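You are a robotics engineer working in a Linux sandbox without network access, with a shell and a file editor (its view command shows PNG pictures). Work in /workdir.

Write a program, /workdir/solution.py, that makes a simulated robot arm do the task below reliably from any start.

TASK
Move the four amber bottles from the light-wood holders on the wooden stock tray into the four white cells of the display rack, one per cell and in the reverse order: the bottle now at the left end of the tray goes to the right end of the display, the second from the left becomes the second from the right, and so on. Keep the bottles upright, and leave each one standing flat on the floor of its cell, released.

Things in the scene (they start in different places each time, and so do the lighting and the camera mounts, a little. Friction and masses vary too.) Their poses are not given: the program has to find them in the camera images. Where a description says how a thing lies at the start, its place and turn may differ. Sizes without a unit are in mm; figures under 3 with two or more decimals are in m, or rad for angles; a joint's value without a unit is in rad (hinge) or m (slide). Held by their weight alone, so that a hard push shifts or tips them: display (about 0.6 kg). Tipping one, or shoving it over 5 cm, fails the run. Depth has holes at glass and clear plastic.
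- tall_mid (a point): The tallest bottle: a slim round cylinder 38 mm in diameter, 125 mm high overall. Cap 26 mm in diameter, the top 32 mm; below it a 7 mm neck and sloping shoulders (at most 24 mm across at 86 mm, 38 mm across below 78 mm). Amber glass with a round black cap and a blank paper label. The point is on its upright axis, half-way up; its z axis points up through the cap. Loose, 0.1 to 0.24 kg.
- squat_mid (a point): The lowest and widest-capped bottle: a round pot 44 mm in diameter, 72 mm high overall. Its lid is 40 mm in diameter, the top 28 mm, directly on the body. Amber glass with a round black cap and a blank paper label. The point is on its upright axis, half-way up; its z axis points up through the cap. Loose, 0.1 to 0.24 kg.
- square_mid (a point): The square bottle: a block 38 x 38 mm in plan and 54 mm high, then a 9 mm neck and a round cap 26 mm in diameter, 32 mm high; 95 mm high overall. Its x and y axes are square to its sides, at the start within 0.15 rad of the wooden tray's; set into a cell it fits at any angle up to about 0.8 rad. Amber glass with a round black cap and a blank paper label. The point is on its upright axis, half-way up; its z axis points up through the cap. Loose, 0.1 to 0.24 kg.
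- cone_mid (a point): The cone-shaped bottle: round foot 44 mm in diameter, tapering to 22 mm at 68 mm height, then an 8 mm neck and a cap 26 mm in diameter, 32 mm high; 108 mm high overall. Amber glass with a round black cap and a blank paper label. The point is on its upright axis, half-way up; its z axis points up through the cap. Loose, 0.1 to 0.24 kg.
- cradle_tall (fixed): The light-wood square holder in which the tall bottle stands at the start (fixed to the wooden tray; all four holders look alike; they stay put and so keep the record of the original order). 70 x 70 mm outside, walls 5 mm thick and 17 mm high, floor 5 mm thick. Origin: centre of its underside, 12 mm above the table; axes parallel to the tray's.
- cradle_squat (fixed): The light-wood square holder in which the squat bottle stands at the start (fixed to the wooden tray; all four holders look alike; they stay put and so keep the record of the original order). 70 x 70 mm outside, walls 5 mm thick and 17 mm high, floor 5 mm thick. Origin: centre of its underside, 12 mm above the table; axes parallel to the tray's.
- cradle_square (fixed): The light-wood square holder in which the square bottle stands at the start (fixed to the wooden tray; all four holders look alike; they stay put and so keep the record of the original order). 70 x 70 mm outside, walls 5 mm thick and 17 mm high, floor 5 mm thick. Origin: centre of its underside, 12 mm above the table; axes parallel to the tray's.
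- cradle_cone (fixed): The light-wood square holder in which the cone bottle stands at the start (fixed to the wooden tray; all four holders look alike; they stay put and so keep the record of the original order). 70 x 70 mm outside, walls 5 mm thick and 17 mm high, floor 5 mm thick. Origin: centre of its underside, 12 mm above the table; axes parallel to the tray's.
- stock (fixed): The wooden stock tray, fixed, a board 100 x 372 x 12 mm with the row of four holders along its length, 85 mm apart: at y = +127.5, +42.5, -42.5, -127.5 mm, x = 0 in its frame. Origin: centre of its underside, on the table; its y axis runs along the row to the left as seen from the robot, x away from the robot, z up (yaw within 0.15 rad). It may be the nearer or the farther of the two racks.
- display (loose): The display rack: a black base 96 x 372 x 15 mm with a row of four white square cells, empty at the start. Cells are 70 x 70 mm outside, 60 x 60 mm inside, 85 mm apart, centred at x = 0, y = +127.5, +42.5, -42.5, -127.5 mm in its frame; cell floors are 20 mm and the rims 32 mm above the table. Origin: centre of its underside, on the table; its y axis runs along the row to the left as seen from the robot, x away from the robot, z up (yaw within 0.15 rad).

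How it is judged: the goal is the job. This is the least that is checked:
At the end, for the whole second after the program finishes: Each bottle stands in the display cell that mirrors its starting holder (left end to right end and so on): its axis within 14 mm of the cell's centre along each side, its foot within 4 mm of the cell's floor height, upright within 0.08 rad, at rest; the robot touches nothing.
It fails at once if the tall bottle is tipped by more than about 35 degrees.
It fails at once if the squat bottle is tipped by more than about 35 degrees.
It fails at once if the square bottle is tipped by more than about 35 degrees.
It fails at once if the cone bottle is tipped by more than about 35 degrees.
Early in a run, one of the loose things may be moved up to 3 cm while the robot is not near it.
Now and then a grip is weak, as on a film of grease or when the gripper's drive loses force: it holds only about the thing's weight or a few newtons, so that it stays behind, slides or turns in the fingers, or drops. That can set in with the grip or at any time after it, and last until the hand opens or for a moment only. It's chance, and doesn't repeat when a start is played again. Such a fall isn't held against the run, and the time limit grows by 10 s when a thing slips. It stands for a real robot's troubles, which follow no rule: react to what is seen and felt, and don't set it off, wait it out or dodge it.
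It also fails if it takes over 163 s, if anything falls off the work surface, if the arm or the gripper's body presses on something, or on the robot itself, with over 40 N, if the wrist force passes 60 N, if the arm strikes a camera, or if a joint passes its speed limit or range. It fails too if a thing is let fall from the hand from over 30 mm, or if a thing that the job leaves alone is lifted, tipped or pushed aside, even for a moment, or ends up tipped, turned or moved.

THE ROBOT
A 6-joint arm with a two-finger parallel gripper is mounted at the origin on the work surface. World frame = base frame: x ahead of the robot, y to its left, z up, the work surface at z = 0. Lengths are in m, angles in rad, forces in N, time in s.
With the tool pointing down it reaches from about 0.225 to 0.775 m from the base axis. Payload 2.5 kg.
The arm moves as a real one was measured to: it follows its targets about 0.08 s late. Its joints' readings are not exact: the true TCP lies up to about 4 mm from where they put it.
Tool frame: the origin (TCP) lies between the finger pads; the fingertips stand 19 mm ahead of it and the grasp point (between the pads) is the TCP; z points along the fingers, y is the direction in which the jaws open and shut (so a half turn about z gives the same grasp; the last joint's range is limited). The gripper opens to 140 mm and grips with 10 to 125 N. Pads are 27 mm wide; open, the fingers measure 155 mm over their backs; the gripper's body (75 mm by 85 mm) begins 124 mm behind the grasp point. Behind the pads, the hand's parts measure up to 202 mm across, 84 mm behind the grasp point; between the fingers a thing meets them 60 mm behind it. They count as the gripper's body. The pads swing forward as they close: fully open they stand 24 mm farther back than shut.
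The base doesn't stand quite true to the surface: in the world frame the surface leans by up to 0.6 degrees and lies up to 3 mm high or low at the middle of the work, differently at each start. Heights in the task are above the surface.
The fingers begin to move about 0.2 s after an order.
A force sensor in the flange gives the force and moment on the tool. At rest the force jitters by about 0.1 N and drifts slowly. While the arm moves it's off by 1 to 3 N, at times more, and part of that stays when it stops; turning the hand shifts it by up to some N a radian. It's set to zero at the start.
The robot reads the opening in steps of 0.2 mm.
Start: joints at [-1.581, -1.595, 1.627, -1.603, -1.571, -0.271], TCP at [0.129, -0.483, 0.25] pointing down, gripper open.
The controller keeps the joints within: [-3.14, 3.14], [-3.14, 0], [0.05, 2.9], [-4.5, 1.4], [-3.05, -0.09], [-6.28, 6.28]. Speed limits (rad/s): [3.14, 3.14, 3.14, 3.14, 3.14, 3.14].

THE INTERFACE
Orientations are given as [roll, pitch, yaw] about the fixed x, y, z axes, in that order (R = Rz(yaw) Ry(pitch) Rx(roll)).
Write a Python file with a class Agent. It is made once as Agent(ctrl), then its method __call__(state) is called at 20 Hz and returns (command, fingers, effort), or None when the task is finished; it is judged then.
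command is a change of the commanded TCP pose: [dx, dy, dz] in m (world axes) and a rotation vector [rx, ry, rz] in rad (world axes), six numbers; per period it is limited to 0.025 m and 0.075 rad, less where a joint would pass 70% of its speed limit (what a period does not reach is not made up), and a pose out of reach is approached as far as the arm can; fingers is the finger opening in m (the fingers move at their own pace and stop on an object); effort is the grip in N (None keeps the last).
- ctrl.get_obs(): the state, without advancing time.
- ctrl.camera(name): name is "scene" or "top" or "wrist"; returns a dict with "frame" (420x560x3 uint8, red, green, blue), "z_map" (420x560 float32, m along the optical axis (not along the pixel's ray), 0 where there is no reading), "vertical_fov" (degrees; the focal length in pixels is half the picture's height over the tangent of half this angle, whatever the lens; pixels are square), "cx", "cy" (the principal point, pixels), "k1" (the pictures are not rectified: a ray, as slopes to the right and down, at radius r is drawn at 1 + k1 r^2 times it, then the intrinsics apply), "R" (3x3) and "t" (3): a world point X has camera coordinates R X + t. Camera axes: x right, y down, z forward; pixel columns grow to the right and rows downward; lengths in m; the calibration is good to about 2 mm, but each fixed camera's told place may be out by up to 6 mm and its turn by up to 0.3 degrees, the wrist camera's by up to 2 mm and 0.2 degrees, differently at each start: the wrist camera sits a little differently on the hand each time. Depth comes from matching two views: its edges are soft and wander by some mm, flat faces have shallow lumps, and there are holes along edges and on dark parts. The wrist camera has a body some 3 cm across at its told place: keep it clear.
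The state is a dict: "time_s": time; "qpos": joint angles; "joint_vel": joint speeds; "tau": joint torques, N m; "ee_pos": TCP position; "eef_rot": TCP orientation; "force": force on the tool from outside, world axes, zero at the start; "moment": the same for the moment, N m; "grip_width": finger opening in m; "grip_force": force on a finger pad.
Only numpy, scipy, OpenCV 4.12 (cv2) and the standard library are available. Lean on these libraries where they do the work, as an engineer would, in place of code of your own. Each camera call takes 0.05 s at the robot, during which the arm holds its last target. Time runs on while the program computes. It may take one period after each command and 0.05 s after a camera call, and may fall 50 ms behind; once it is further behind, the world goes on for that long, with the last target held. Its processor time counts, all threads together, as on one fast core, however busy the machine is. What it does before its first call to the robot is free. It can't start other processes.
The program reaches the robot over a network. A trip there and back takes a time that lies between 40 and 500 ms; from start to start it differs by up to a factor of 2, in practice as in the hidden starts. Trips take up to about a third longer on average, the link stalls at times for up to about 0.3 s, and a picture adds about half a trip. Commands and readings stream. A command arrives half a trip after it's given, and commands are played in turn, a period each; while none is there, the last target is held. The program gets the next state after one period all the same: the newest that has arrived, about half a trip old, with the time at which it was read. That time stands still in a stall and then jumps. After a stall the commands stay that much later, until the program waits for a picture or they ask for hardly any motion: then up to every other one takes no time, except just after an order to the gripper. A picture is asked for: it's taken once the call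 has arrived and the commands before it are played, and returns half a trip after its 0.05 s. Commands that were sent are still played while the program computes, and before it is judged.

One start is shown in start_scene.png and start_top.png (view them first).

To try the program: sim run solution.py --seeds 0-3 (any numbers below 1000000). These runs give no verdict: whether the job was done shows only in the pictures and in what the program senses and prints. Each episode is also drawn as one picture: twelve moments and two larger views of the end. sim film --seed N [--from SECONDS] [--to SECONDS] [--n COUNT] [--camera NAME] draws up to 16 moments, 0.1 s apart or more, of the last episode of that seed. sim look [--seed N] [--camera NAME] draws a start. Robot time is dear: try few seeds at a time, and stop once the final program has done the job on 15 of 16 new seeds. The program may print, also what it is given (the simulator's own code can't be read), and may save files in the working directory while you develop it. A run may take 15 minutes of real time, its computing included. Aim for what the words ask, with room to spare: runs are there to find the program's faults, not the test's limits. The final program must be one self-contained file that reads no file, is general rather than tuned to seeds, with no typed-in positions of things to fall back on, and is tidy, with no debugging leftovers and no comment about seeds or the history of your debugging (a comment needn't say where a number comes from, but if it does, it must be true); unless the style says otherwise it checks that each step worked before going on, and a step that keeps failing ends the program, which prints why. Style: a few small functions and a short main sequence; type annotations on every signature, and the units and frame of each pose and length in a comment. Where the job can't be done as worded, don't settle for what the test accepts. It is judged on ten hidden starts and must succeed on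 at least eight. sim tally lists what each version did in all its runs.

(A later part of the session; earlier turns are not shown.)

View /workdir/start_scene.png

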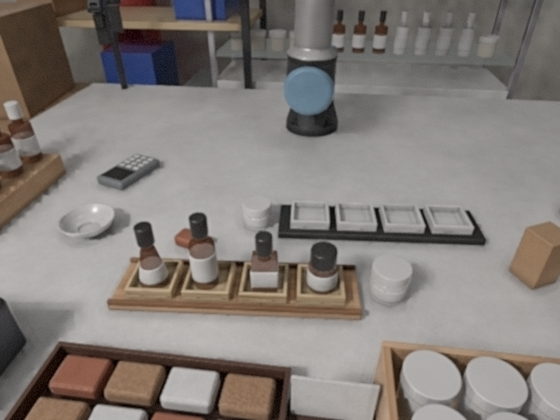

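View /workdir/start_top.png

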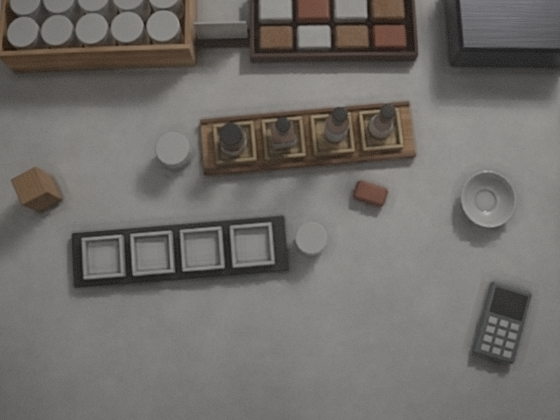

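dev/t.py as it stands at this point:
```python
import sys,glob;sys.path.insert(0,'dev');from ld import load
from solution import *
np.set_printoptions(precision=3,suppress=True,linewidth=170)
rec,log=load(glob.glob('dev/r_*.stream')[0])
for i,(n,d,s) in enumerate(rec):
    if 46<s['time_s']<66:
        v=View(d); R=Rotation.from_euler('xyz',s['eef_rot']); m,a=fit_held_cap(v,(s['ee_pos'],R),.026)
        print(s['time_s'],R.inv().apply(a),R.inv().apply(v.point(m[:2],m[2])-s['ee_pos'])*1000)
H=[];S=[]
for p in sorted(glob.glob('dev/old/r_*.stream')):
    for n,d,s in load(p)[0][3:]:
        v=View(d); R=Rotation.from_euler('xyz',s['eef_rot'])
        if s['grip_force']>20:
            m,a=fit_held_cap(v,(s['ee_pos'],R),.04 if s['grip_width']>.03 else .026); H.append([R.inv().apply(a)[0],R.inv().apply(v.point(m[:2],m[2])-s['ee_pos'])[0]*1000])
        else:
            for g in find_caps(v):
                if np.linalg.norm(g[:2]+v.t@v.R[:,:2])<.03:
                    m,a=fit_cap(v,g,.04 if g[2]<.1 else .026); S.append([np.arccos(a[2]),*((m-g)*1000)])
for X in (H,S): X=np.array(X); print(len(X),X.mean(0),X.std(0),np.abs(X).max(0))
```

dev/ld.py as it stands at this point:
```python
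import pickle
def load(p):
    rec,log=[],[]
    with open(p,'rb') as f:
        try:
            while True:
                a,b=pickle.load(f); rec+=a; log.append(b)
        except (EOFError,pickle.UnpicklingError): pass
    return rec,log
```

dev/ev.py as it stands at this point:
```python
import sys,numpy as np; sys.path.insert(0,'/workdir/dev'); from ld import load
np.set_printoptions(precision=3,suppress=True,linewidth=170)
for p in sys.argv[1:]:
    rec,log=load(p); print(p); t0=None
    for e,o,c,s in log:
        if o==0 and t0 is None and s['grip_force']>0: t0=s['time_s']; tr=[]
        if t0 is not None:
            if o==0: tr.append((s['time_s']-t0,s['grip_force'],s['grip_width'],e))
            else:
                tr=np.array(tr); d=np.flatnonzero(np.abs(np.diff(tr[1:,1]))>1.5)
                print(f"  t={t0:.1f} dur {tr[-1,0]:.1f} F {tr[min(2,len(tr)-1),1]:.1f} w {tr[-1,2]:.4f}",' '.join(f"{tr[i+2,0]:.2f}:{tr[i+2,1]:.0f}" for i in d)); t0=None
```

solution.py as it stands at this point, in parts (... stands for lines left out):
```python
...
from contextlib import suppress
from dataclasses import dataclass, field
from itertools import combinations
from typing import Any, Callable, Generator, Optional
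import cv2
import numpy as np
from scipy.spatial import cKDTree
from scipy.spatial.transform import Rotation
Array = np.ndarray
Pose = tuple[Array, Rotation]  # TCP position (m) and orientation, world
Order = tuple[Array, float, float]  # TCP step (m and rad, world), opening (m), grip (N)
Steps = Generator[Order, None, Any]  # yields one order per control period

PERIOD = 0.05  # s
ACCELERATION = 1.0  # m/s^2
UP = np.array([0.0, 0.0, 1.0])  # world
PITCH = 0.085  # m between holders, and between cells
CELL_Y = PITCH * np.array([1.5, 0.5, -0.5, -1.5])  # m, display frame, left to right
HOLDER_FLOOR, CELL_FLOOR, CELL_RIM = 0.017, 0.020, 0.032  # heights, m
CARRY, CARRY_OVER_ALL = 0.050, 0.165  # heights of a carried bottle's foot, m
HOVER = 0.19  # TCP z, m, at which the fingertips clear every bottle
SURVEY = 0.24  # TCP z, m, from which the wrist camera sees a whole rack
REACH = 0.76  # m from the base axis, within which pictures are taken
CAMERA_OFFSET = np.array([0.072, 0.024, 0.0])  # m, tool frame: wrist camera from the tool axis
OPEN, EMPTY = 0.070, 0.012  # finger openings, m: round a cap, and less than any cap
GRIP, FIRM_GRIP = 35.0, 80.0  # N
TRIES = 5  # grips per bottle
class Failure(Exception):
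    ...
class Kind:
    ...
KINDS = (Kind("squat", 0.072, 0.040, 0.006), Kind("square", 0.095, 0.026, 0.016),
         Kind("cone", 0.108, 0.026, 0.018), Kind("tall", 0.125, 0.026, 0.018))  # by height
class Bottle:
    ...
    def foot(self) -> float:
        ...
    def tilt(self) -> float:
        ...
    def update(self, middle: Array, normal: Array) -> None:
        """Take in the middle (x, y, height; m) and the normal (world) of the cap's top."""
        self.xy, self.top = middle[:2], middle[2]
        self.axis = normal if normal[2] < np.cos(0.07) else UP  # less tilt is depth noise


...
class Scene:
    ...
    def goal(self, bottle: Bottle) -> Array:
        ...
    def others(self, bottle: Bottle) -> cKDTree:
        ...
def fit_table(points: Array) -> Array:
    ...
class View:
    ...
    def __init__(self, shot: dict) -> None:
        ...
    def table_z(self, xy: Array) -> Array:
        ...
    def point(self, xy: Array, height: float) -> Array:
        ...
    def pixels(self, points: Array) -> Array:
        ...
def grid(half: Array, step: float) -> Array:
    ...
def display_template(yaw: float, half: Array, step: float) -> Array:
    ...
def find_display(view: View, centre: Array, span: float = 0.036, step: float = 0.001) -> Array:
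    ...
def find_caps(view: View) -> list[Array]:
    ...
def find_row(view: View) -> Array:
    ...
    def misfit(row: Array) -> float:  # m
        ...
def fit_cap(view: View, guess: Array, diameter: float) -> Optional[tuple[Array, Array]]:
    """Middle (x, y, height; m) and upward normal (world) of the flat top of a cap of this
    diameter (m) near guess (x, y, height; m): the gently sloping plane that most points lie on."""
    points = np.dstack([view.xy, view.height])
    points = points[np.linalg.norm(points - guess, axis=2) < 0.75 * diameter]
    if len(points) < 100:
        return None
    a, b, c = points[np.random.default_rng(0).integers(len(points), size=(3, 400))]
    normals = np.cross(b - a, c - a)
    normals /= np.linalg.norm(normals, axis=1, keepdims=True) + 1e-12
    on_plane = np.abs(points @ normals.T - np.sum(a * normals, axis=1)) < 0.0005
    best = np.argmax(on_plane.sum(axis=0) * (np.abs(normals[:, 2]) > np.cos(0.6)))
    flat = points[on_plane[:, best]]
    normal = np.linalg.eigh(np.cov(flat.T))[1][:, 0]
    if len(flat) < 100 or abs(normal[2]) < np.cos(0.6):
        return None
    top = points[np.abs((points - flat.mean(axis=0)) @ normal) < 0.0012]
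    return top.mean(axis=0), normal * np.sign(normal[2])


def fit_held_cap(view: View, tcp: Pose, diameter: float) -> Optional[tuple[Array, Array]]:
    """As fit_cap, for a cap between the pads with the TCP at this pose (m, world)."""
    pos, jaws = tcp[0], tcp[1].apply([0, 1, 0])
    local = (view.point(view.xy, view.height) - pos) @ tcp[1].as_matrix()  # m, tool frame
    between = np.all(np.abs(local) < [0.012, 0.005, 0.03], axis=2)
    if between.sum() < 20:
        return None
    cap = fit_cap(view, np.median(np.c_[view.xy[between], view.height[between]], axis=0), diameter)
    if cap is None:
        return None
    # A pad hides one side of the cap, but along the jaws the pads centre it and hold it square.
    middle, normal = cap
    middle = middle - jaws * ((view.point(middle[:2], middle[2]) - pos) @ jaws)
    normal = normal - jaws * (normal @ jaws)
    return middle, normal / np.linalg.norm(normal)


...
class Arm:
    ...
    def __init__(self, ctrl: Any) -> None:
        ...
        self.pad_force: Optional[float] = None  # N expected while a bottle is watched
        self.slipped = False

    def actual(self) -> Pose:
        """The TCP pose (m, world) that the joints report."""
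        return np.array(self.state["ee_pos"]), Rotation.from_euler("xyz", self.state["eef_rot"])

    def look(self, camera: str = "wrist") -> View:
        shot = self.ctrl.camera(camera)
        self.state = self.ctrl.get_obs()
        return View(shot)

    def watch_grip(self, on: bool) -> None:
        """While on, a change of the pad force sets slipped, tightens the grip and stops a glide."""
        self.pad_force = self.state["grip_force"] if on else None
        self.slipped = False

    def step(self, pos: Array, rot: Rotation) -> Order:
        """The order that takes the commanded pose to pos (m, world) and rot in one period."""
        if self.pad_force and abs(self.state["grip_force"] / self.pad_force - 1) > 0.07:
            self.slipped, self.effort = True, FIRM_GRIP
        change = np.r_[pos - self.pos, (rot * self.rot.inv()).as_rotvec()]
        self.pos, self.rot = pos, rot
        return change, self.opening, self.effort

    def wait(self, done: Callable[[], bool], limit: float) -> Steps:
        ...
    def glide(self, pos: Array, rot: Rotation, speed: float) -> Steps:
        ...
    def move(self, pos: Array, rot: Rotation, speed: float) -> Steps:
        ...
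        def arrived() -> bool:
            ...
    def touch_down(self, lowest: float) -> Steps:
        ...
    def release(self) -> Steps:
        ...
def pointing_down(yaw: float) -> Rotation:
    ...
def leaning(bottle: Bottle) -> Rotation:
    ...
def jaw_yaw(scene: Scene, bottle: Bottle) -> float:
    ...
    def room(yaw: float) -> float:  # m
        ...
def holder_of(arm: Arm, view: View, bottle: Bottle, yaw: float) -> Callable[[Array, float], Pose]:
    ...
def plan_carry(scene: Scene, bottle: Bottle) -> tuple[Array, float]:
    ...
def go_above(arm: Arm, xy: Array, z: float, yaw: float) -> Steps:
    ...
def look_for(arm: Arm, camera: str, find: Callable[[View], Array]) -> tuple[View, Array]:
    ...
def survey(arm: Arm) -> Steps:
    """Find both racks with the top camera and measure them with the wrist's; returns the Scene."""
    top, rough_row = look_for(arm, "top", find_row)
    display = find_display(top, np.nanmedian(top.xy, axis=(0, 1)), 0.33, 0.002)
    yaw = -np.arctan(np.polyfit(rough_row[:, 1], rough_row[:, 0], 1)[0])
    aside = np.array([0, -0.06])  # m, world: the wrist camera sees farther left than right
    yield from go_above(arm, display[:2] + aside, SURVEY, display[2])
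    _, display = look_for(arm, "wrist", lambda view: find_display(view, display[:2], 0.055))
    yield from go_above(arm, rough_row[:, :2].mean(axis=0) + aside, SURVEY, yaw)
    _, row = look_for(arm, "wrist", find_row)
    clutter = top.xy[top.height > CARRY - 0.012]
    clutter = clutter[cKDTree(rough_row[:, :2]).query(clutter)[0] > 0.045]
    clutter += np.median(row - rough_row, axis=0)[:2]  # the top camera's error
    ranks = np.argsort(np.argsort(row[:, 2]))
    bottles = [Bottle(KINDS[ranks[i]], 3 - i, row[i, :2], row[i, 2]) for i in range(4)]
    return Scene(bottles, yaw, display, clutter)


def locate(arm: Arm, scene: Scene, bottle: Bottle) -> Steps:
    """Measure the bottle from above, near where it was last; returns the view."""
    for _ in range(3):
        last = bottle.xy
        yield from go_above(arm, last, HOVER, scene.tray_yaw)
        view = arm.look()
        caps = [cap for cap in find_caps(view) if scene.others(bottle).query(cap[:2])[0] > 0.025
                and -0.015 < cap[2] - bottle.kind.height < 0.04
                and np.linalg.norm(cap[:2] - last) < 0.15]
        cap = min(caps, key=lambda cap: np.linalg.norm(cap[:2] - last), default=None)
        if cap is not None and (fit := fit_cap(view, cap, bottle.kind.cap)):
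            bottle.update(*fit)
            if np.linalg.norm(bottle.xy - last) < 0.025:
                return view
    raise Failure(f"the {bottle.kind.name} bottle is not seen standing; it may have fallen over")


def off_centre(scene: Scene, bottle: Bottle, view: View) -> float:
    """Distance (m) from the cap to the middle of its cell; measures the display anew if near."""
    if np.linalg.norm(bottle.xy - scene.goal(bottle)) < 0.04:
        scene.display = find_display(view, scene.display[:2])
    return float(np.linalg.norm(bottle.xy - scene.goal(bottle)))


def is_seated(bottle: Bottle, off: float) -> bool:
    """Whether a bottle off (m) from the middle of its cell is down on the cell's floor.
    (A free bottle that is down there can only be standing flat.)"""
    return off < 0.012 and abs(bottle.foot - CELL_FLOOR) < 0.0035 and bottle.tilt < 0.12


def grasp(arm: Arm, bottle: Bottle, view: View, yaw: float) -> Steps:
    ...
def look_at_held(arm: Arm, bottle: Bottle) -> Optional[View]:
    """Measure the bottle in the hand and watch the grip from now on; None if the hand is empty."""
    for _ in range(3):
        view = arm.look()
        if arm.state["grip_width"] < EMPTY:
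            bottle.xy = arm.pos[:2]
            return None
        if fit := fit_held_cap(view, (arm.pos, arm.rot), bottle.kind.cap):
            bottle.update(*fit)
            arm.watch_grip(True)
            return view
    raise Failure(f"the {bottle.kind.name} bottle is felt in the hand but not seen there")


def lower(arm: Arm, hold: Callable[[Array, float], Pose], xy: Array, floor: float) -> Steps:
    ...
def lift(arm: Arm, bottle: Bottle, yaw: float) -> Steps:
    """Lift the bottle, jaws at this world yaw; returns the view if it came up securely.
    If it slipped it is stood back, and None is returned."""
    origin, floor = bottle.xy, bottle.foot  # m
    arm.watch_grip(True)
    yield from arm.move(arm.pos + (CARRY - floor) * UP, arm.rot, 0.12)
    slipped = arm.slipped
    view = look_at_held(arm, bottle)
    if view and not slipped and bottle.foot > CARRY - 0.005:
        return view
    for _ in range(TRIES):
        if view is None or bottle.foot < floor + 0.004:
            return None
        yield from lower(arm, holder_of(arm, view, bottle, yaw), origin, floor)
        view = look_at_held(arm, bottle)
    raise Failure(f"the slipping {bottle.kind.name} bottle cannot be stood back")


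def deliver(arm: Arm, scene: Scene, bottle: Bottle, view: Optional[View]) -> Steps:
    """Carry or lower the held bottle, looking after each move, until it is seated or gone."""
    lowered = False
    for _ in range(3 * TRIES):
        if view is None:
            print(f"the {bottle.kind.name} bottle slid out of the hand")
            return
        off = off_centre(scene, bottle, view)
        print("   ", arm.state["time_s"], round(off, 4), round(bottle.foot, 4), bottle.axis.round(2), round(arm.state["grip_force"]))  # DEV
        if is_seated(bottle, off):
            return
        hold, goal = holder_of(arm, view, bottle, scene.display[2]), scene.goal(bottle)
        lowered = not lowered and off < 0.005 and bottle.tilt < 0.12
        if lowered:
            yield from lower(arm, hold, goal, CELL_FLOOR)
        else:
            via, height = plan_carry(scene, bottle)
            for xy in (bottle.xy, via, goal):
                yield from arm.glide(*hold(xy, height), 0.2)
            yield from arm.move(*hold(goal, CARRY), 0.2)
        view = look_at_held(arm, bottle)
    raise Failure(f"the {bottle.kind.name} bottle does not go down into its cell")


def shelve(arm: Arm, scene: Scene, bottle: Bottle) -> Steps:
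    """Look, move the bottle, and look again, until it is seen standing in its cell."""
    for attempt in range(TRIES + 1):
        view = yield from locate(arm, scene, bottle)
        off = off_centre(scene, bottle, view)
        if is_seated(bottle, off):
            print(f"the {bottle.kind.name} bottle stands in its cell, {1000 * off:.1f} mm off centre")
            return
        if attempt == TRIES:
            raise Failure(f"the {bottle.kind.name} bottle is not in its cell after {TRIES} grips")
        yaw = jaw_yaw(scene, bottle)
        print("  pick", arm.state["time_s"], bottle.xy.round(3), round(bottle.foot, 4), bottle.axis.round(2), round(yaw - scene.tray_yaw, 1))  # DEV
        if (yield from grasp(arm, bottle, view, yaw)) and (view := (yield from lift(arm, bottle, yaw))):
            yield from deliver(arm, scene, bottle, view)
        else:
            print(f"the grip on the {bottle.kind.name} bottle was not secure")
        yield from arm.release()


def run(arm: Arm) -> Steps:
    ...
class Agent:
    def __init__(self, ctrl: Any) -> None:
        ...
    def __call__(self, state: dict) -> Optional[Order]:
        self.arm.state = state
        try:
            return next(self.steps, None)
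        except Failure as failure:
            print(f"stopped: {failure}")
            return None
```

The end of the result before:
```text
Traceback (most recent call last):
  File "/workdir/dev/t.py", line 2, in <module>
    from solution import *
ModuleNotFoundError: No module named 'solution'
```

```bash
cd /workdir; PYTHONPATH=. python3 dev/t.py
```

```text
Traceback (most recent call last):
  File "/workdir/dev/t.py", line 2, in <module>
    from solution import *
  File "/workdir/solution.py", line 12, in <module>
    import cv2
ModuleNotFoundError: No module named 'cv2'
```

```bash
cd /workdir; PYTHONPATH=.:$PYTHONPATH python3 dev/t.py
```

```text
46.4667 [ 0.013 -0.    -1.   ] [  0.47   -0.    -15.608]
48.4667 [ 0.029  0.    -1.   ] [-5.031 -0.     8.816]
48.6333 [-0.001  0.    -1.   ] [-4.001 -0.     6.757]
49.7 [-0.023 -0.    -1.   ] [-3.966 -0.001  5.828]
51.0167 [-0.057  0.    -0.998] [-4.365 -0.     5.883]
53.825 [ 0.013 -0.    -1.   ] [-3.699 -0.     6.278]
54.9 [-0.022  0.    -1.   ] [-4.234 -0.     5.777]
55.9667 [-0.025  0.    -1.   ] [-4.099 -0.     5.906]
58.8583 [ 0.018  0.    -1.   ] [-3.56  -0.     6.269]
59.95 [-0.008 -0.    -1.   ] [-3.871 -0.     5.924]
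61.175 [-0.043 -0.    -0.999] [-4.235 -0.001  6.019]
62.3167 [-0.06   0.    -0.998] [-4.057 -0.001  5.758]
63.5167 [ 0.012  0.    -1.   ] [-4.16  -0.     6.002]
64.825 [-0.058  0.    -0.998] [-4.203 -0.     5.773]
95 [0.009 0.415] [0.02  0.514] [0.057 1.496]
89 [0.027 0.23  0.029 0.033] [0.016 0.271 0.184 0.066] [0.083 0.981 0.6   0.171]
```

```bash
cd /workdir; python3 - <<'E'
s=open('solution.py').read()
a=s.index("    flat = points[on_plane"); b=s.index("def fit_held_cap")
s=s[:a]+'''    middle, normal = a[best], normals[best]
    for _ in range(2):
        top = points[np.abs((points - middle) @ normal) < 0.0012]
        middle, normal = top.mean(axis=0), np.linalg.eigh(np.cov(top.T))[1][:, 0]
    return (middle, normal * np.sign(normal[2])) if len(top) > 100 and abs(normal[2]) > np.cos(0.6) else None


'''+s[b:]
s=s.replace("axis=1)) < 0.0005","axis=1)) < 0.0007").replace("np.cos(0.07)","np.cos(0.08)")
open('solution.py','w').write(s)
E
PYTHONPATH=.:$PYTHONPATH python3 dev/t.py
```

```text
46.4667 [ 0.007  0.    -1.   ] [  0.434  -0.    -15.597]
48.4667 [-0.  0. -1.] [-5.151 -0.     8.789]
48.6333 [-0.004  0.    -1.   ] [-4.006 -0.     6.768]
49.7 [-0.028 -0.    -1.   ] [-4.04  -0.001  5.852]
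51.0167 [-0.028 -0.    -1.   ] [-4.234 -0.     5.907]
53.825 [-0.034 -0.    -0.999] [-3.975 -0.     6.216]
54.9 [-0.026  0.    -1.   ] [-4.172 -0.     5.784]
55.9667 [-0.018 -0.    -1.   ] [-4.092 -0.     5.929]
58.8583 [-0.011  0.    -1.   ] [-3.78  -0.     6.325]
59.95 [-0.016 -0.    -1.   ] [-3.892 -0.     5.926]
61.175 [-0.042 -0.    -0.999] [-4.246 -0.001  5.969]
62.3167 [-0.028  0.    -1.   ] [-3.913 -0.     5.842]
63.5167 [-0.01  0.   -1.  ] [-4.119 -0.     5.979]
64.825 [-0.027 -0.    -1.   ] [-3.873 -0.     5.798]
95 [0.013 0.436] [0.01  0.492] [0.036 1.5  ]
89 [0.016 0.238 0.009 0.037] [0.009 0.237 0.17  0.054] [0.043 0.818 0.413 0.17 ]
```

```bash
cd /workdir; mv dev/r_*.stream dev/old/; . dev/inj.sh; inj "{1:('open',.55,.5),2:('open',2.4,.5),4:('open',1.75,.5),6:('open',2.0,.5),8:('open',1.5,.5)}"; sim run dev/inj.py --seeds 3-5
```

```text
seed 3: ran (14.66 s, 0.65 s of it while the program computed)
  peaks (forces smoothed over 0.04 s; joint_speed as a share of its limit): {'wrist_N': 9.94, 'joint_speed': 0.28}
  printed:
    /workdir/dev/r_1799221544_981
      pick 5.2 [ 0.648 -0.219] 0.0164 [0. 0. 1.] 0.0
    INJECT ('open', 0.55, 0.5) 7.7
        8.0917 0.2503 0.0498 [0. 0. 1.] 0
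    the square bottle slid out of the hand
    stopped: the square bottle is not seen standing; it may have fallen over
seed 4: ran (50.0 s, 3.5 s of it while the program computed)
  peaks (forces smoothed over 0.04 s; joint_speed as a share of its limit): {'wrist_N': 11.26, 'joint_speed': 0.36}
  printed:
    /workdir/dev/r_1799221544_751
      pick 6.3833 [ 0.431 -0.08 ] 0.0166 [0. 0. 1.] 0.0
    INJECT ('open', 0.55, 0.5) 8.7833
        9.0667 0.35 0.05 [0. 0. 1.] 34
        9.7333 0.3492 0.0168 [0. 0. 1.] 80
        12.75 0.0011 0.0466 [0. 0. 1.] 78
        15.65 0.0001 0.0204 [0. 0. 1.] 78
    the tall bottle stands in its cell, 9.9 mm off centre
      pick 19.575 [0.441 0.   ] 0.0167 [0. 0. 1.] 0.0
        22.35 0.2507 0.0498 [0. 0. 1.] 34
    INJECT ('open', 2.4, 0.5) 23.9083
        24.4333 0.0029 0.0201 [0. 0. 1.] 0
    the squat bottle stands in its cell, 3.6 mm off centre
      pick 28.3167 [0.451 0.088] 0.0167 [0. 0. 1.] 0.0
        31.1083 0.2452 0.05 [0. 0. 1.] 34
        33.125 0.0021 0.0491 [0. 0. 1.] 34
        37.05 0.0 0.0199 [0. 0. 1.] 34
    the square bottle stands in its cell, 2.9 mm off centre
      pick 41.4 [0.462 0.164] 0.0168 [0. 0. 1.] 0.0
        44.0833 0.332 0.0499 [0. 0. 1.] 34
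    INJECT ('open', 1.75, 0.5) 44.975
        45.1583 0.2866 0.0387 [0. 0. 1.] 83
    the cone bottle slid out of the hand
    stopped: the cone bottle is not seen standing; it may have fallen over
seed 5: ran (16.1 s, 0.65 s of it while the program computed)
  peaks (forces smoothed over 0.04 s; joint_speed as a share of its limit): {'wrist_N': 19.6, 'joint_speed': 0.34}
  printed:
    /workdir/dev/r_1799221544_777
      pick 6.0667 [ 0.552 -0.094] 0.0164 [0. 0. 1.] 0.0
    INJECT ('open', 0.55, 0.5) 8.4667
        8.8917 0.3511 0.0496 [0. 0. 1.] 0
    the tall bottle slid out of the hand
    stopped: the tall bottle is not seen standing; it may have fallen over
seed 3 drawn, picture: /workdir/pics/film_17_3.png
seed 4 drawn, picture: /workdir/pics/film_17_4.png
seed 5 drawn, picture: /workdir/pics/film_17_5.png
3 run
```

```bash
cd /workdir; python3 -c "
import sys;sys.path.insert(0,'dev');from ld import load;import glob,cv2,numpy as np
np.set_printoptions(precision=4,suppress=True,linewidth=170)
o=[]
for k,t0,t1 in (('981',7.6,9.2),('751',44.9,46.4),('777',8.4,9.9)):
    rec,log=load(glob.glob(f'dev/r_*_{k}.stream')[0]); o.append(np.hstack([rec[i][1]['frame'][...,::-1] for i in (-5,-4,-1)]))
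    for e,op,c,s in log:
        if t0<s['time_s']<t1: print(k,s['time_s'],s['ee_pos'],s['force'].round(1),s['grip_width'],round(s['grip_force'],1))
cv2.imwrite('dev/s.png',np.vstack(o))
"; sim film --seed 5 --from 8.4 --to 10.8 --n 16 --camera wrist
```

View /workdir/dev/s.png

```text
981 7.6417 [ 0.6483 -0.2185  0.1105] [-0.  -0.7 -2.9] 0.02415 34.4
981 7.7 [ 0.6484 -0.2185  0.1176] [ 0.1 -1.1 -2.5] 0.02415 34.4
981 7.7417 [ 0.6484 -0.2185  0.1222] [-0.2 -1.1 -2. ] 0.02415 34.4
981 7.7917 [ 0.6486 -0.2186  0.1263] [-0.4 -0.9 -1.4] 0.02415 34.4
981 7.85 [ 0.6486 -0.2186  0.1282] [ 0.3 -0.9 -2. ] 0.02415 34.4
981 7.8917 [ 0.6485 -0.2186  0.1284] [ 0.1 -0.5 -2.9] 0.02415 34.4
981 8.225 [ 0.6485 -0.2186  0.1286] [ 0.1 -0.7 -0.1] 0.04991 0.6
981 8.2833 [ 0.6485 -0.2186  0.1286] [ 0.3 -0.4  0.1] 0.04991 0.6
981 8.325 [ 0.6485 -0.2186  0.1286] [ 0.1 -0.8 -0.1] 0.04991 0.5
981 8.375 [ 0.6485 -0.2186  0.1286] [ 0.1 -0.8  0.1] 0.04991 0.5
981 8.425 [ 0.6485 -0.2186  0.1286] [ 0.2 -1.2  0.2] 0.04991 0.5
981 8.475 [ 0.6486 -0.2186  0.1286] [-0.2 -0.5  0.3] 0.04991 0.4
981 8.5333 [ 0.6486 -0.2186  0.1287] [0.9 0.  5.7] 0.046 3.4
981 8.575 [ 0.649  -0.2187  0.1293] [1.4 0.4 9.9] 0.03588 4.9
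981 8.625 [ 0.6491 -0.2188  0.1297] [0.1 0.5 8.8] 0.02346 4.3
981 8.675 [ 0.6485 -0.2187  0.1295] [ 1.3 -0.6  1.5] 0.011040000000000001 0.6
981 8.7333 [ 0.6456 -0.2181  0.129 ] [ 0.7 -0.5 -0.1] 0.00046 0.2
981 8.775 [ 0.6418 -0.2172  0.1286] [ 1.4 -0.4 -1.1] 0.0 0.0
981 8.8333 [ 0.6336 -0.2154  0.1283] [ 0.8 -0.5 -0.3] 0.0 0.0
981 8.8833 [ 0.6246 -0.2134  0.1282] [ 0.8 -1.8 -0.9] 0.0 0.0
981 8.9333 [ 0.6153 -0.2114  0.1283] [ 0.9 -1.2 -0.7] 0.0 0.0
981 8.975 [ 0.6084 -0.2099  0.1283] [ 1.4 -1.1 -0.6] 0.0 0.0
981 9.025 [ 0.6019 -0.2084  0.1284] [ 0.  -0.1 -0.8] 0.0 0.0
981 9.0833 [ 0.5973 -0.2074  0.1284] [-0.5  0.4 -0.8] 0.0 0.0
981 9.1333 [ 0.5956 -0.2065  0.1284] [ 0.3 -1.5 -1. ] 0.0 0.0
981 9.175 [ 0.5944 -0.2049  0.1284] [ 0.8 -2.2 -0.2] 0.0 0.0
751 44.925 [0.4866 0.127  0.1411] [-0.5  1.8 -1.7] 0.02139 82.8
751 44.975 [0.4869 0.1265 0.141 ] [-0.7  1.8 -2.5] 0.02139 82.8
751 45.3083 [0.4869 0.1265 0.1411] [-0.7  2.  -2.4] 0.02139 82.8
751 45.3667 [0.4869 0.1265 0.1411] [-0.5  2.  -2.4] 0.02139 82.8
751 45.4167 [0.4867 0.1265 0.1419] [-0.5  2.  -3.7] 0.02139 82.8
751 45.4667 [0.4866 0.1265 0.1446] [-1.1  2.  -2.9] 0.02139 82.8
751 45.5167 [0.4868 0.1265 0.1485] [-0.4  1.8 -1.5] 0.02139 82.8
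751 45.5667 [0.4871 0.1265 0.1513] [-0.4  1.8 -1.4] 0.02553 6.1
751 45.6083 [0.4875 0.126  0.1523] [-0.9  2.7  0.4] 0.03542 0.0
751 45.6583 [0.4889 0.124  0.1527] [-1.5  2.4  0.1] 0.04761 0.0
751 45.7167 [0.4921 0.1192 0.1527] [-0.7  2.8  0.2] 0.04991 0.0
751 45.75 [0.4945 0.1156 0.1527] [ 0.4  2.  -1.3] 0.04899 0.0
751 45.8167 [0.4988 0.1091 0.1527] [1.5 0.3 0.9] 0.03381 0.3
751 45.8667 [0.5007 0.1061 0.1527] [ 0.5 -0.2  0.2] 0.02139 0.0
751 45.9167 [0.5014 0.105  0.1526] [0.  0.9 0.4] 0.00897 0.0
751 45.9667 [0.5016 0.1047 0.1526] [-0.5  1.5  0.2] 0.00046 0.0
751 46.1833 [0.5016 0.1047 0.1526] [-0.7  1.6 -0.1] 0.0 0.0
751 46.2333 [0.5016 0.1047 0.1526] [-0.5  1.9 -0.1] 0.0 0.0
751 46.2917 [0.5015 0.1047 0.1534] [-0.4  1.3 -1.3] 0.0 0.0
751 46.3333 [0.5014 0.1047 0.1555] [-0.8  1.2 -0.9] 0.0 0.0
751 46.3833 [0.5013 0.1047 0.1603] [-0.5  1.2 -1.6] 0.0 0.0
777 8.4167 [ 0.5521 -0.0939  0.1413] [ 1.8  0.2 -2.7] 0.02415 34.6
777 8.4667 [ 0.5522 -0.0939  0.1471] [ 2.   0.4 -1.4] 0.02415 34.6
777 8.5083 [ 0.5523 -0.094   0.1511] [ 1.3 -0.1 -0.9] 0.02415 34.6
777 8.55 [ 0.5524 -0.094   0.1537] [ 1.9  0.5 -0.4] 0.02415 34.6
777 8.6167 [ 0.5524 -0.094   0.1549] [ 1.5  0.3 -1.9] 0.02415 34.6
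777 8.6667 [ 0.5522 -0.0939  0.155 ] [ 1.8 -0.  -2. ] 0.02415 34.6
777 9.0667 [ 0.5523 -0.094   0.155 ] [ 1.3 -0.3 -0.1] 0.04991 0.0
777 9.1083 [ 0.5523 -0.094   0.155 ] [1.5 0.  0. ] 0.04991 0.0
777 9.1583 [ 0.5523 -0.094   0.155 ] [ 1.2 -0.   0.1] 0.04991 0.0
777 9.2167 [ 0.5523 -0.094   0.1551] [ 1.4 -0.3 -0.2] 0.04991 0.0
777 9.2667 [ 0.5523 -0.094   0.1551] [1.6 0.  0.6] 0.04991 0.0
777 9.3083 [ 0.5523 -0.094   0.1552] [ 1.3 -0.2  0.6] 0.04991 0.0
777 9.3667 [ 0.5523 -0.094   0.1553] [ 1.6 -0.1  0.5] 0.04991 0.0
777 9.4083 [ 0.5523 -0.094   0.1554] [ 2.1 -0.4 -0.2] 0.044160000000000005 0.0
777 9.4583 [ 0.5515 -0.0938  0.1554] [ 2.9 -0.1  0.1] 0.031740000000000004 0.1
777 9.5167 [ 0.5482 -0.093   0.1555] [ 4.5 -1.5  2.3] 0.02139 33.2
777 9.5583 [ 0.5438 -0.0918  0.1556] [ 4.1 -0.9  2. ] 0.02139 33.5
777 9.6083 [ 0.5363 -0.0899  0.1556] [ 3.9 -1.   2.8] 0.02139 33.4
777 9.6667 [ 0.5261 -0.0872  0.1559] [ 6.4 -1.5  6. ] 0.0207 33.5
777 9.7167 [ 0.5167 -0.0849  0.157 ] [-0.5  0.6  6.2] 0.00506 27.8
777 9.7583 [ 0.5089 -0.0827  0.1565] [ 1.6 -0.1  0.6] 0.00046 0.0
777 9.8083 [ 0.5016 -0.0807  0.156 ] [0.1 0.3 0.2] 0.0 0.0
777 9.8583 [ 0.4967 -0.0794  0.156 ] [ 0.6 -0.   0.5] 0.0 0.0
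picture: /workdir/pics/part_1_5.png
```

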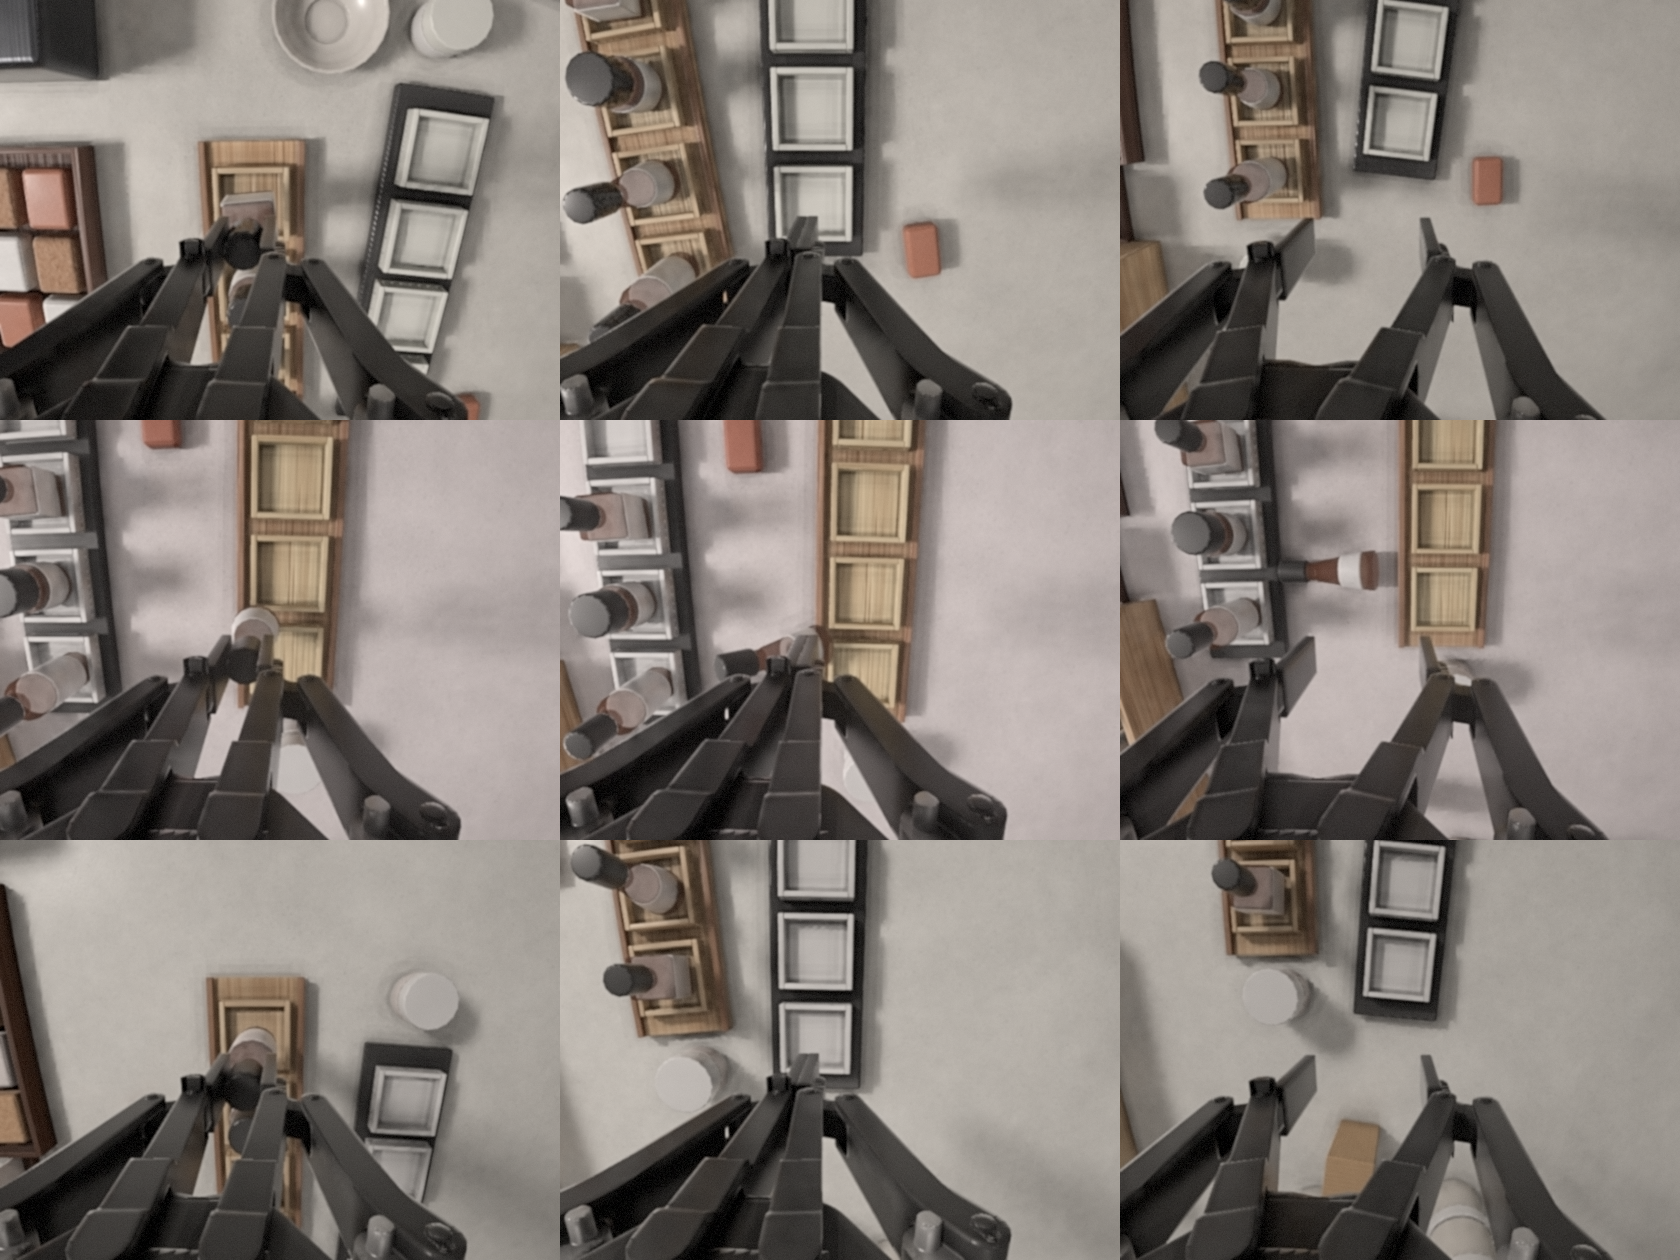

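```bash
cd /workdir; mv dev/r_*.stream dev/old/; python3 - <<'E'
s=open('solution.py').read()
def rep(a,b):
    global s
    assert s.count(a)==1,a
    s=s.replace(a,b)
rep('''    def look(self, camera: str = "wrist") -> View:
        shot = self.ctrl.camera(camera)
        self.state = self.ctrl.get_obs()
''','''    def observe(self, state: dict) -> None:
        """Take in a state. A change of a watched pad force is a slip: grip harder."""
        self.state = state
        if self.pad_force is not None and abs(state["grip_force"] / self.pad_force - 1) > 0.07:
            self.slipped, self.effort = True, FIRM_GRIP

    def look(self, camera: str = "wrist") -> View:
        """Take a picture, and the state that goes with it."""
        shot = self.ctrl.camera(camera)
        self.observe(self.ctrl.get_obs())
''')
rep('''        """While on, a change of the pad force sets slipped, tightens the grip and stops a glide."""
        self.pad_force = self.state["grip_force"] if on else None
''','''        """Start afresh, or stop, watching the pad force for a slip."""
        self.pad_force = max(self.state["grip_force"], 2.0) if on else None
''')
rep('''        if self.pad_force and abs(self.state["grip_force"] / self.pad_force - 1) > 0.07:
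            self.slipped, self.effort = True, FIRM_GRIP
''','')
rep('self.arm.state = state','self.arm.observe(state)')
rep('''    for _ in range(3):
        view = arm.look()
        if arm.state''','''    arm.watch_grip(True)
    for _ in range(3):
        view = arm.look()
        if arm.state''')
rep('''            arm.watch_grip(True)
            return view''','''            return view''')
rep("if view and not slipped and bottle.foot","if view and not (slipped or arm.slipped) and bottle.foot")
rep("0.050, 0.165","0.055, 0.165")
rep("top.height > CARRY - 0.012","top.height > CARRY - 0.017")
rep('''        off = off_centre(scene, bottle, view)
        print("   ", arm.state["time_s"], round(off, 4), round(bottle.foot, 4), bottle.axis.round(2), round(arm.state["grip_force"]))  # DEV
        if is_seated(bottle, off):
            return
''','''        print("   ", arm.state["time_s"], round(bottle.foot, 4), bottle.axis.round(2), round(arm.state["grip_force"]))  # DEV
        if bottle.foot < CELL_FLOOR + 0.0035 and bottle.tilt < 0.12:
            return
        off = off_centre(scene, bottle, view)
''')
rep("until it is seated or gone.","until it is down or gone.")
a=s.index("def is_seated"); b=s.index("def grasp")
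s=s[:a]+s[b:]
rep("        if is_seated(bottle, off):","        if off < 0.010 and abs(bottle.foot - CELL_FLOOR) < 0.0035 and bottle.tilt < 0.08:")
open('solution.py','w').write(s)
E
. dev/inj.sh; inj "{1:('open',.55,.9),3:('open',.7,.9),5:('sag',1.6,.2)}"; sim run dev/inj.py --seeds 5; mv dev/r_*.stream dev/old/; sim run dev/rec.py --seeds 10-15 | grep -v "stands in"; python3 dev/ev.py dev/r_*.stream
```

```text
seed 5: ran (77.45 s, 5.42 s of it while the program computed)
  peaks (forces smoothed over 0.04 s; joint_speed as a share of its limit): {'wrist_N': 19.3, 'joint_speed': 0.34}
  printed:
    /workdir/dev/r_1799221723_742
      pick 6.075 [ 0.552 -0.094] 0.0164 [0. 0. 1.] 0.0
    INJECT ('open', 0.55, 0.9) 8.475
    the grip on the tall bottle was not secure
      pick 11.0 [ 0.559 -0.094] 0.0165 [0. 0. 1.] 0.0
    the grip on the tall bottle was not secure
      pick 15.65 [ 0.558 -0.095] 0.0163 [0. 0. 1.] 0.0
    INJECT ('open', 0.7, 0.9) 18.2
        18.475 0.0548 [0. 0. 1.] 35
        19.1833 0.0174 [0. 0. 1.] 0
      pick 20.9583 [ 0.562 -0.095] 0.0164 [0. 0. 1.] 0.0
        23.8333 0.0548 [0. 0. 1.] 35
        27.0833 0.0541 [0. 0. 1.] 35
        30.575 0.0194 [0. 0. 1.] 35
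    the tall bottle stands in its cell, 1.6 mm off centre
      pick 34.775 [ 0.562 -0.019] 0.0166 [0. 0. 1.] 0.0
        37.8833 0.0545 [0. 0. 1.] 34
    INJECT ('sag', 1.6, 0.2) 38.35
        38.825 0.0547 [0. 0. 1.] 83
        40.9 0.0549 [0. 0. 1.] 83
        44.5833 0.0196 [0. 0. 1.] 83
    the squat bottle stands in its cell, 2.0 mm off centre
      pick 48.2417 [0.563 0.073] 0.0166 [0. 0. 1.] 0.0
        51.0833 0.0548 [0. 0. 1.] 35
        52.7917 0.0562 [0. 0. 1.] 35
        56.8917 0.0196 [0. 0. 1.] 35
    the cone bottle stands in its cell, 2.1 mm off centre
      pick 60.4917 [0.569 0.154] 0.0165 [0. 0. 1.] 0.0
        63.525 0.0548 [0. 0. 1.] 34
        65.9083 0.0574 [0. 0. 1.] 34
        69.4417 0.0196 [0. 0. 1.] 35
    the square bottle stands in its cell, 1.0 mm off centre
    the cone bottle stands in its cell, 2.4 mm off centre
    the squat bottle stands in its cell, 2.0 mm off centre
    the tall bottle stands in its cell, 1.5 mm off centre
    done
seed 5 drawn, picture: /workdir/pics/film_18_5.png
1 run
seed 10: ran (61.39 s, 4.72 s of it while the program computed)
  peaks (forces smoothed over 0.04 s; joint_speed as a share of its limit): {'wrist_N': 9.58, 'joint_speed': 0.35}
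  printed:
    /workdir/dev/r_1799221851_104
      pick 6.6167 [ 0.41  -0.118] 0.0167 [0. 0. 1.] 0.0
        9.4167 0.055 [0. 0. 1.] 34
        10.1583 0.0539 [0. 0. 1.] 25
        13.3167 0.0515 [0. 0. 1.] 25
        16.25 0.0197 [0. 0. 1.] 26
      pick 20.2333 [ 0.42 -0.03] 0.0164 [0. 0. 1.] 0.0
        22.9333 0.055 [0. 0. 1.] 34
        25.475 0.0524 [0. 0. 1.] 34
        28.6417 0.0195 [0. 0. 1.] 34
      pick 32.2833 [0.428 0.05 ] 0.0167 [0. 0. 1.] 0.0
        35.2917 0.0547 [0. 0. 1.] 34
        37.9 0.0538 [0. 0. 1.] 34
        40.8417 0.0197 [0. 0. 1.] 35
      pick 44.875 [0.44  0.139] 0.0167 [0. 0. 1.] 0.0
        47.625 0.0549 [0. 0. 1.] 36
        51.05 0.0556 [0. 0. 1.] 36
        53.8583 0.0197 [0. 0. 1.] 36
    done
seed 11: ran (64.63 s, 5.71 s of it while the program computed)
  peaks (forces smoothed over 0.04 s; joint_speed as a share of its limit): {'wrist_N': 11.35, 'joint_speed': 0.37}
  printed:
    /workdir/dev/r_1799221851_642
      pick 6.8 [ 0.473 -0.13 ] 0.0169 [0. 0. 1.] 0.0
        9.8667 0.0546 [0. 0. 1.] 34
        13.1083 0.0507 [0. 0. 1.] 34
        16.3333 0.0199 [0. 0. 1.] 35
      pick 20.6 [ 0.485 -0.047] 0.0167 [0. 0. 1.] 0.0
        23.6833 0.0552 [0. 0. 1.] 35
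        26.1333 0.0516 [0. 0. 1.] 35
        29.4417 0.02 [0. 0. 1.] 35
      pick 33.325 [0.497 0.044] 0.0168 [0. 0. 1.] 0.0
        36.0833 0.055 [0. 0. 1.] 35
        37.9667 0.0529 [0. 0. 1.] 35
        38.8333 0.0489 [0. 0. 1.] 19
        39.8417 0.0548 [0. 0. 1.] 19
        43.5167 0.0199 [0. 0. 1.] 19
      pick 47.35 [0.514 0.121] 0.0169 [0. 0. 1.] 0.0
        50.3917 0.0551 [0. 0. 1.] 36
        52.625 0.0545 [0. 0. 1.] 36
        56.7167 0.02 [0. 0. 1.] 36
    done
seed 12: ran (58.77 s, 4.72 s of it while the program computed)
  peaks (forces smoothed over 0.04 s; joint_speed as a share of its limit): {'wrist_N': 20.62, 'joint_speed': 0.32}
  printed:
    /workdir/dev/r_1799221851_168
      pick 6.0 [ 0.637 -0.167] 0.0169 [0. 0. 1.] 0.0
        8.7833 0.0548 [0. 0. 1.] 34
        11.7667 0.0543 [0. 0. 1.] 34
        15.1917 0.02 [0. 0. 1.] 34
      pick 19.1333 [ 0.646 -0.087] 0.017 [0. 0. 1.] 0.0
        21.95 0.0548 [0. 0. 1.] 34
        24.1917 0.0551 [0. 0. 1.] 34
        27.25 0.02 [0. 0. 1.] 34
      pick 31.025 [0.655 0.004] 0.0171 [0. 0. 1.] 0.0
        33.9667 0.0544 [0. 0. 1.] 35
        35.7667 0.0562 [0. 0. 1.] 35
        39.4167 0.02 [0. 0. 1.] 35
      pick 43.2167 [0.665 0.086] 0.0169 [0. 0. 1.] 0.0
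        45.9 0.0547 [0. 0. 1.] 34
        48.3667 0.0571 [0. 0. 1.] 34
        51.7417 0.02 [0. 0. 1.] 34
    done
seed 13: ran (62.29 s, 4.82 s of it while the program computed)
  peaks (forces smoothed over 0.04 s; joint_speed as a share of its limit): {'wrist_N': 18.7, 'joint_speed': 0.35}
  printed:
    /workdir/dev/r_1799221851_834
      pick 5.95 [ 0.679 -0.134] 0.0166 [0. 0. 1.] 0.0
        8.975 0.0553 [0. 0. 1.] 35
        11.8667 0.0553 [0. 0. 1.] 35
        15.4583 0.02 [0. 0. 1.] 35
      pick 19.7333 [ 0.69  -0.058] 0.0165 [0. 0. 1.] 0.0
        22.8667 0.0551 [0. 0. 1.] 35
        25.2583 0.0568 [0. 0. 1.] 35
        28.625 0.02 [0. 0. 1.] 35
      pick 32.5083 [0.693 0.031] 0.0167 [0. 0. 1.] 0.0
        35.35 0.0547 [0. 0. 1.] 34
        37.7417 0.0581 [0. 0. 1.] 34
        41.5833 0.0199 [0. 0. 1.] 35
      pick 45.7583 [0.698 0.117] 0.0165 [0. 0. 1.] 0.0
        48.5083 0.055 [0. 0. 1.] 34
        51.5667 0.0597 [0. 0. 1.] 34
        54.875 0.0199 [0. 0. 1.] 35
    done
seed 14: ran (59.24 s, 4.31 s of it while the program computed)
  peaks (forces smoothed over 0.04 s; joint_speed as a share of its limit): {'wrist_N': 20.53, 'joint_speed': 0.31}
  printed:
    /workdir/dev/r_1799221937_854
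      pick 5.6917 [ 0.685 -0.135] 0.0179 [0. 0. 1.] 0.0
        8.6 0.0553 [0. 0. 1.] 35
        11.425 0.0553 [0. 0. 1.] 35
        14.6083 0.0209 [0. 0. 1.] 35
      pick 18.55 [ 0.676 -0.043] 0.0177 [0. 0. 1.] 0.0
        21.4083 0.0547 [0. 0. 1.] 35
        23.55 0.0562 [0. 0. 1.] 35
        26.7667 0.0207 [0. 0. 1.] 35
      pick 30.525 [0.663 0.039] 0.0177 [0. 0. 1.] 0.0
        33.4167 0.0554 [0. 0. 1.] 34
        35.7 0.057 [0. 0. 1.] 34
        38.95 0.0209 [0. 0. 1.] 35
      pick 43.1583 [0.66  0.118] 0.0178 [0. 0. 1.] 0.0
        45.9333 0.0552 [0. 0. 1.] 35
        48.8917 0.0582 [0. 0. 1.] 35
        51.925 0.0211 [0. 0. 1.] 35
    done
seed 15: ran (61.59 s, 4.12 s of it while the program computed)
  peaks (forces smoothed over 0.04 s; joint_speed as a share of its limit): {'wrist_N': 13.19, 'joint_speed': 0.27}
  printed:
    /workdir/dev/r_1799221947_672
      pick 5.75 [ 0.443 -0.186] 0.0167 [0. 0. 1.] 0.0
        9.0 0.0547 [0. 0. 1.] 34
        11.3583 0.0535 [0. 0. 1.] 34
        15.1 0.0198 [0. 0. 1.] 35
      pick 18.925 [ 0.452 -0.098] 0.0167 [0. 0. 1.] 0.0
        21.875 0.0548 [0. 0. 1.] 34
        23.2333 0.0478 [0. 0. 1.] 82
        24.5333 0.0543 [0. 0. 1.] 82
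        28.2583 0.0198 [0. 0. 1.] 83
      pick 32.0 [ 0.467 -0.017] 0.0166 [0. 0. 1.] 0.0
        34.9 0.055 [0. 0. 1.] 34
        37.1917 0.0543 [0. 0. 1.] 34
        40.7 0.0197 [0. 0. 1.] 35
      pick 44.8333 [0.475 0.067] 0.0166 [0. 0. 1.] 0.0
        47.775 0.0551 [0. 0. 1.] 35
        50.8333 0.0553 [0. 0. 1.] 35
        54.1833 0.02 [0. 0. 1.] 35
    done
seed 10 drawn, picture: /workdir/pics/film_24_10.png
seed 11 drawn, picture: /workdir/pics/film_24_11.png
seed 12 drawn, picture: /workdir/pics/film_24_12.png
seed 13 drawn, picture: /workdir/pics/film_24_13.png
seed 14 drawn, picture: /workdir/pics/film_24_14.png
seed 15 drawn, picture: /workdir/pics/film_24_15.png
6 run
dev/r_1799221851_104.stream
  t=8.5 dur 7.5 F 35.2 w 0.0246 1.04:33 1.14:27 1.20:26
  t=22.0 dur 6.4 F 34.3 w 0.0244 
  t=34.3 dur 6.3 F 34.4 w 0.0377 
  t=46.7 dur 7.0 F 35.8 w 0.0242 
dev/r_1799221851_168.stream
  t=7.9 dur 7.1 F 34.4 w 0.0242 
  t=21.0 dur 6.0 F 34.3 w 0.0242 
  t=33.0 dur 6.2 F 35.0 w 0.0377 
  t=45.0 dur 6.5 F 34.5 w 0.0242 
dev/r_1799221851_642.stream
  t=8.8 dur 7.3 F 34.6 w 0.0380 
  t=22.6 dur 6.6 F 35.1 w 0.0242 
  t=35.2 dur 8.1 F 34.8 w 0.0248 3.20:27 3.25:20
  t=49.4 dur 7.1 F 36.5 w 0.0242 
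dev/r_1799221851_834.stream
  t=8.0 dur 7.2 F 35.4 w 0.0242 
  t=21.8 dur 6.6 F 35.0 w 0.0242 
  t=34.5 dur 6.9 F 34.8 w 0.0377 
  t=47.6 dur 7.1 F 34.7 w 0.0244 
dev/r_1799221937_854.stream
  t=7.6 dur 6.8 F 34.9 w 0.0244 
  t=20.4 dur 6.1 F 35.3 w 0.0380 
  t=32.5 dur 6.2 F 34.6 w 0.0242 
  t=44.9 dur 6.8 F 35.0 w 0.0244 
dev/r_1799221947_672.stream
  t=8.0 dur 6.8 F 34.4 w 0.0377 
  t=20.9 dur 7.1 F 34.3 w 0.0216 1.68:30 1.72:28 1.82:24 1.88:83
  t=33.9 dur 6.5 F 34.6 w 0.0242 
  t=46.8 dur 7.1 F 35.5 w 0.0242
```

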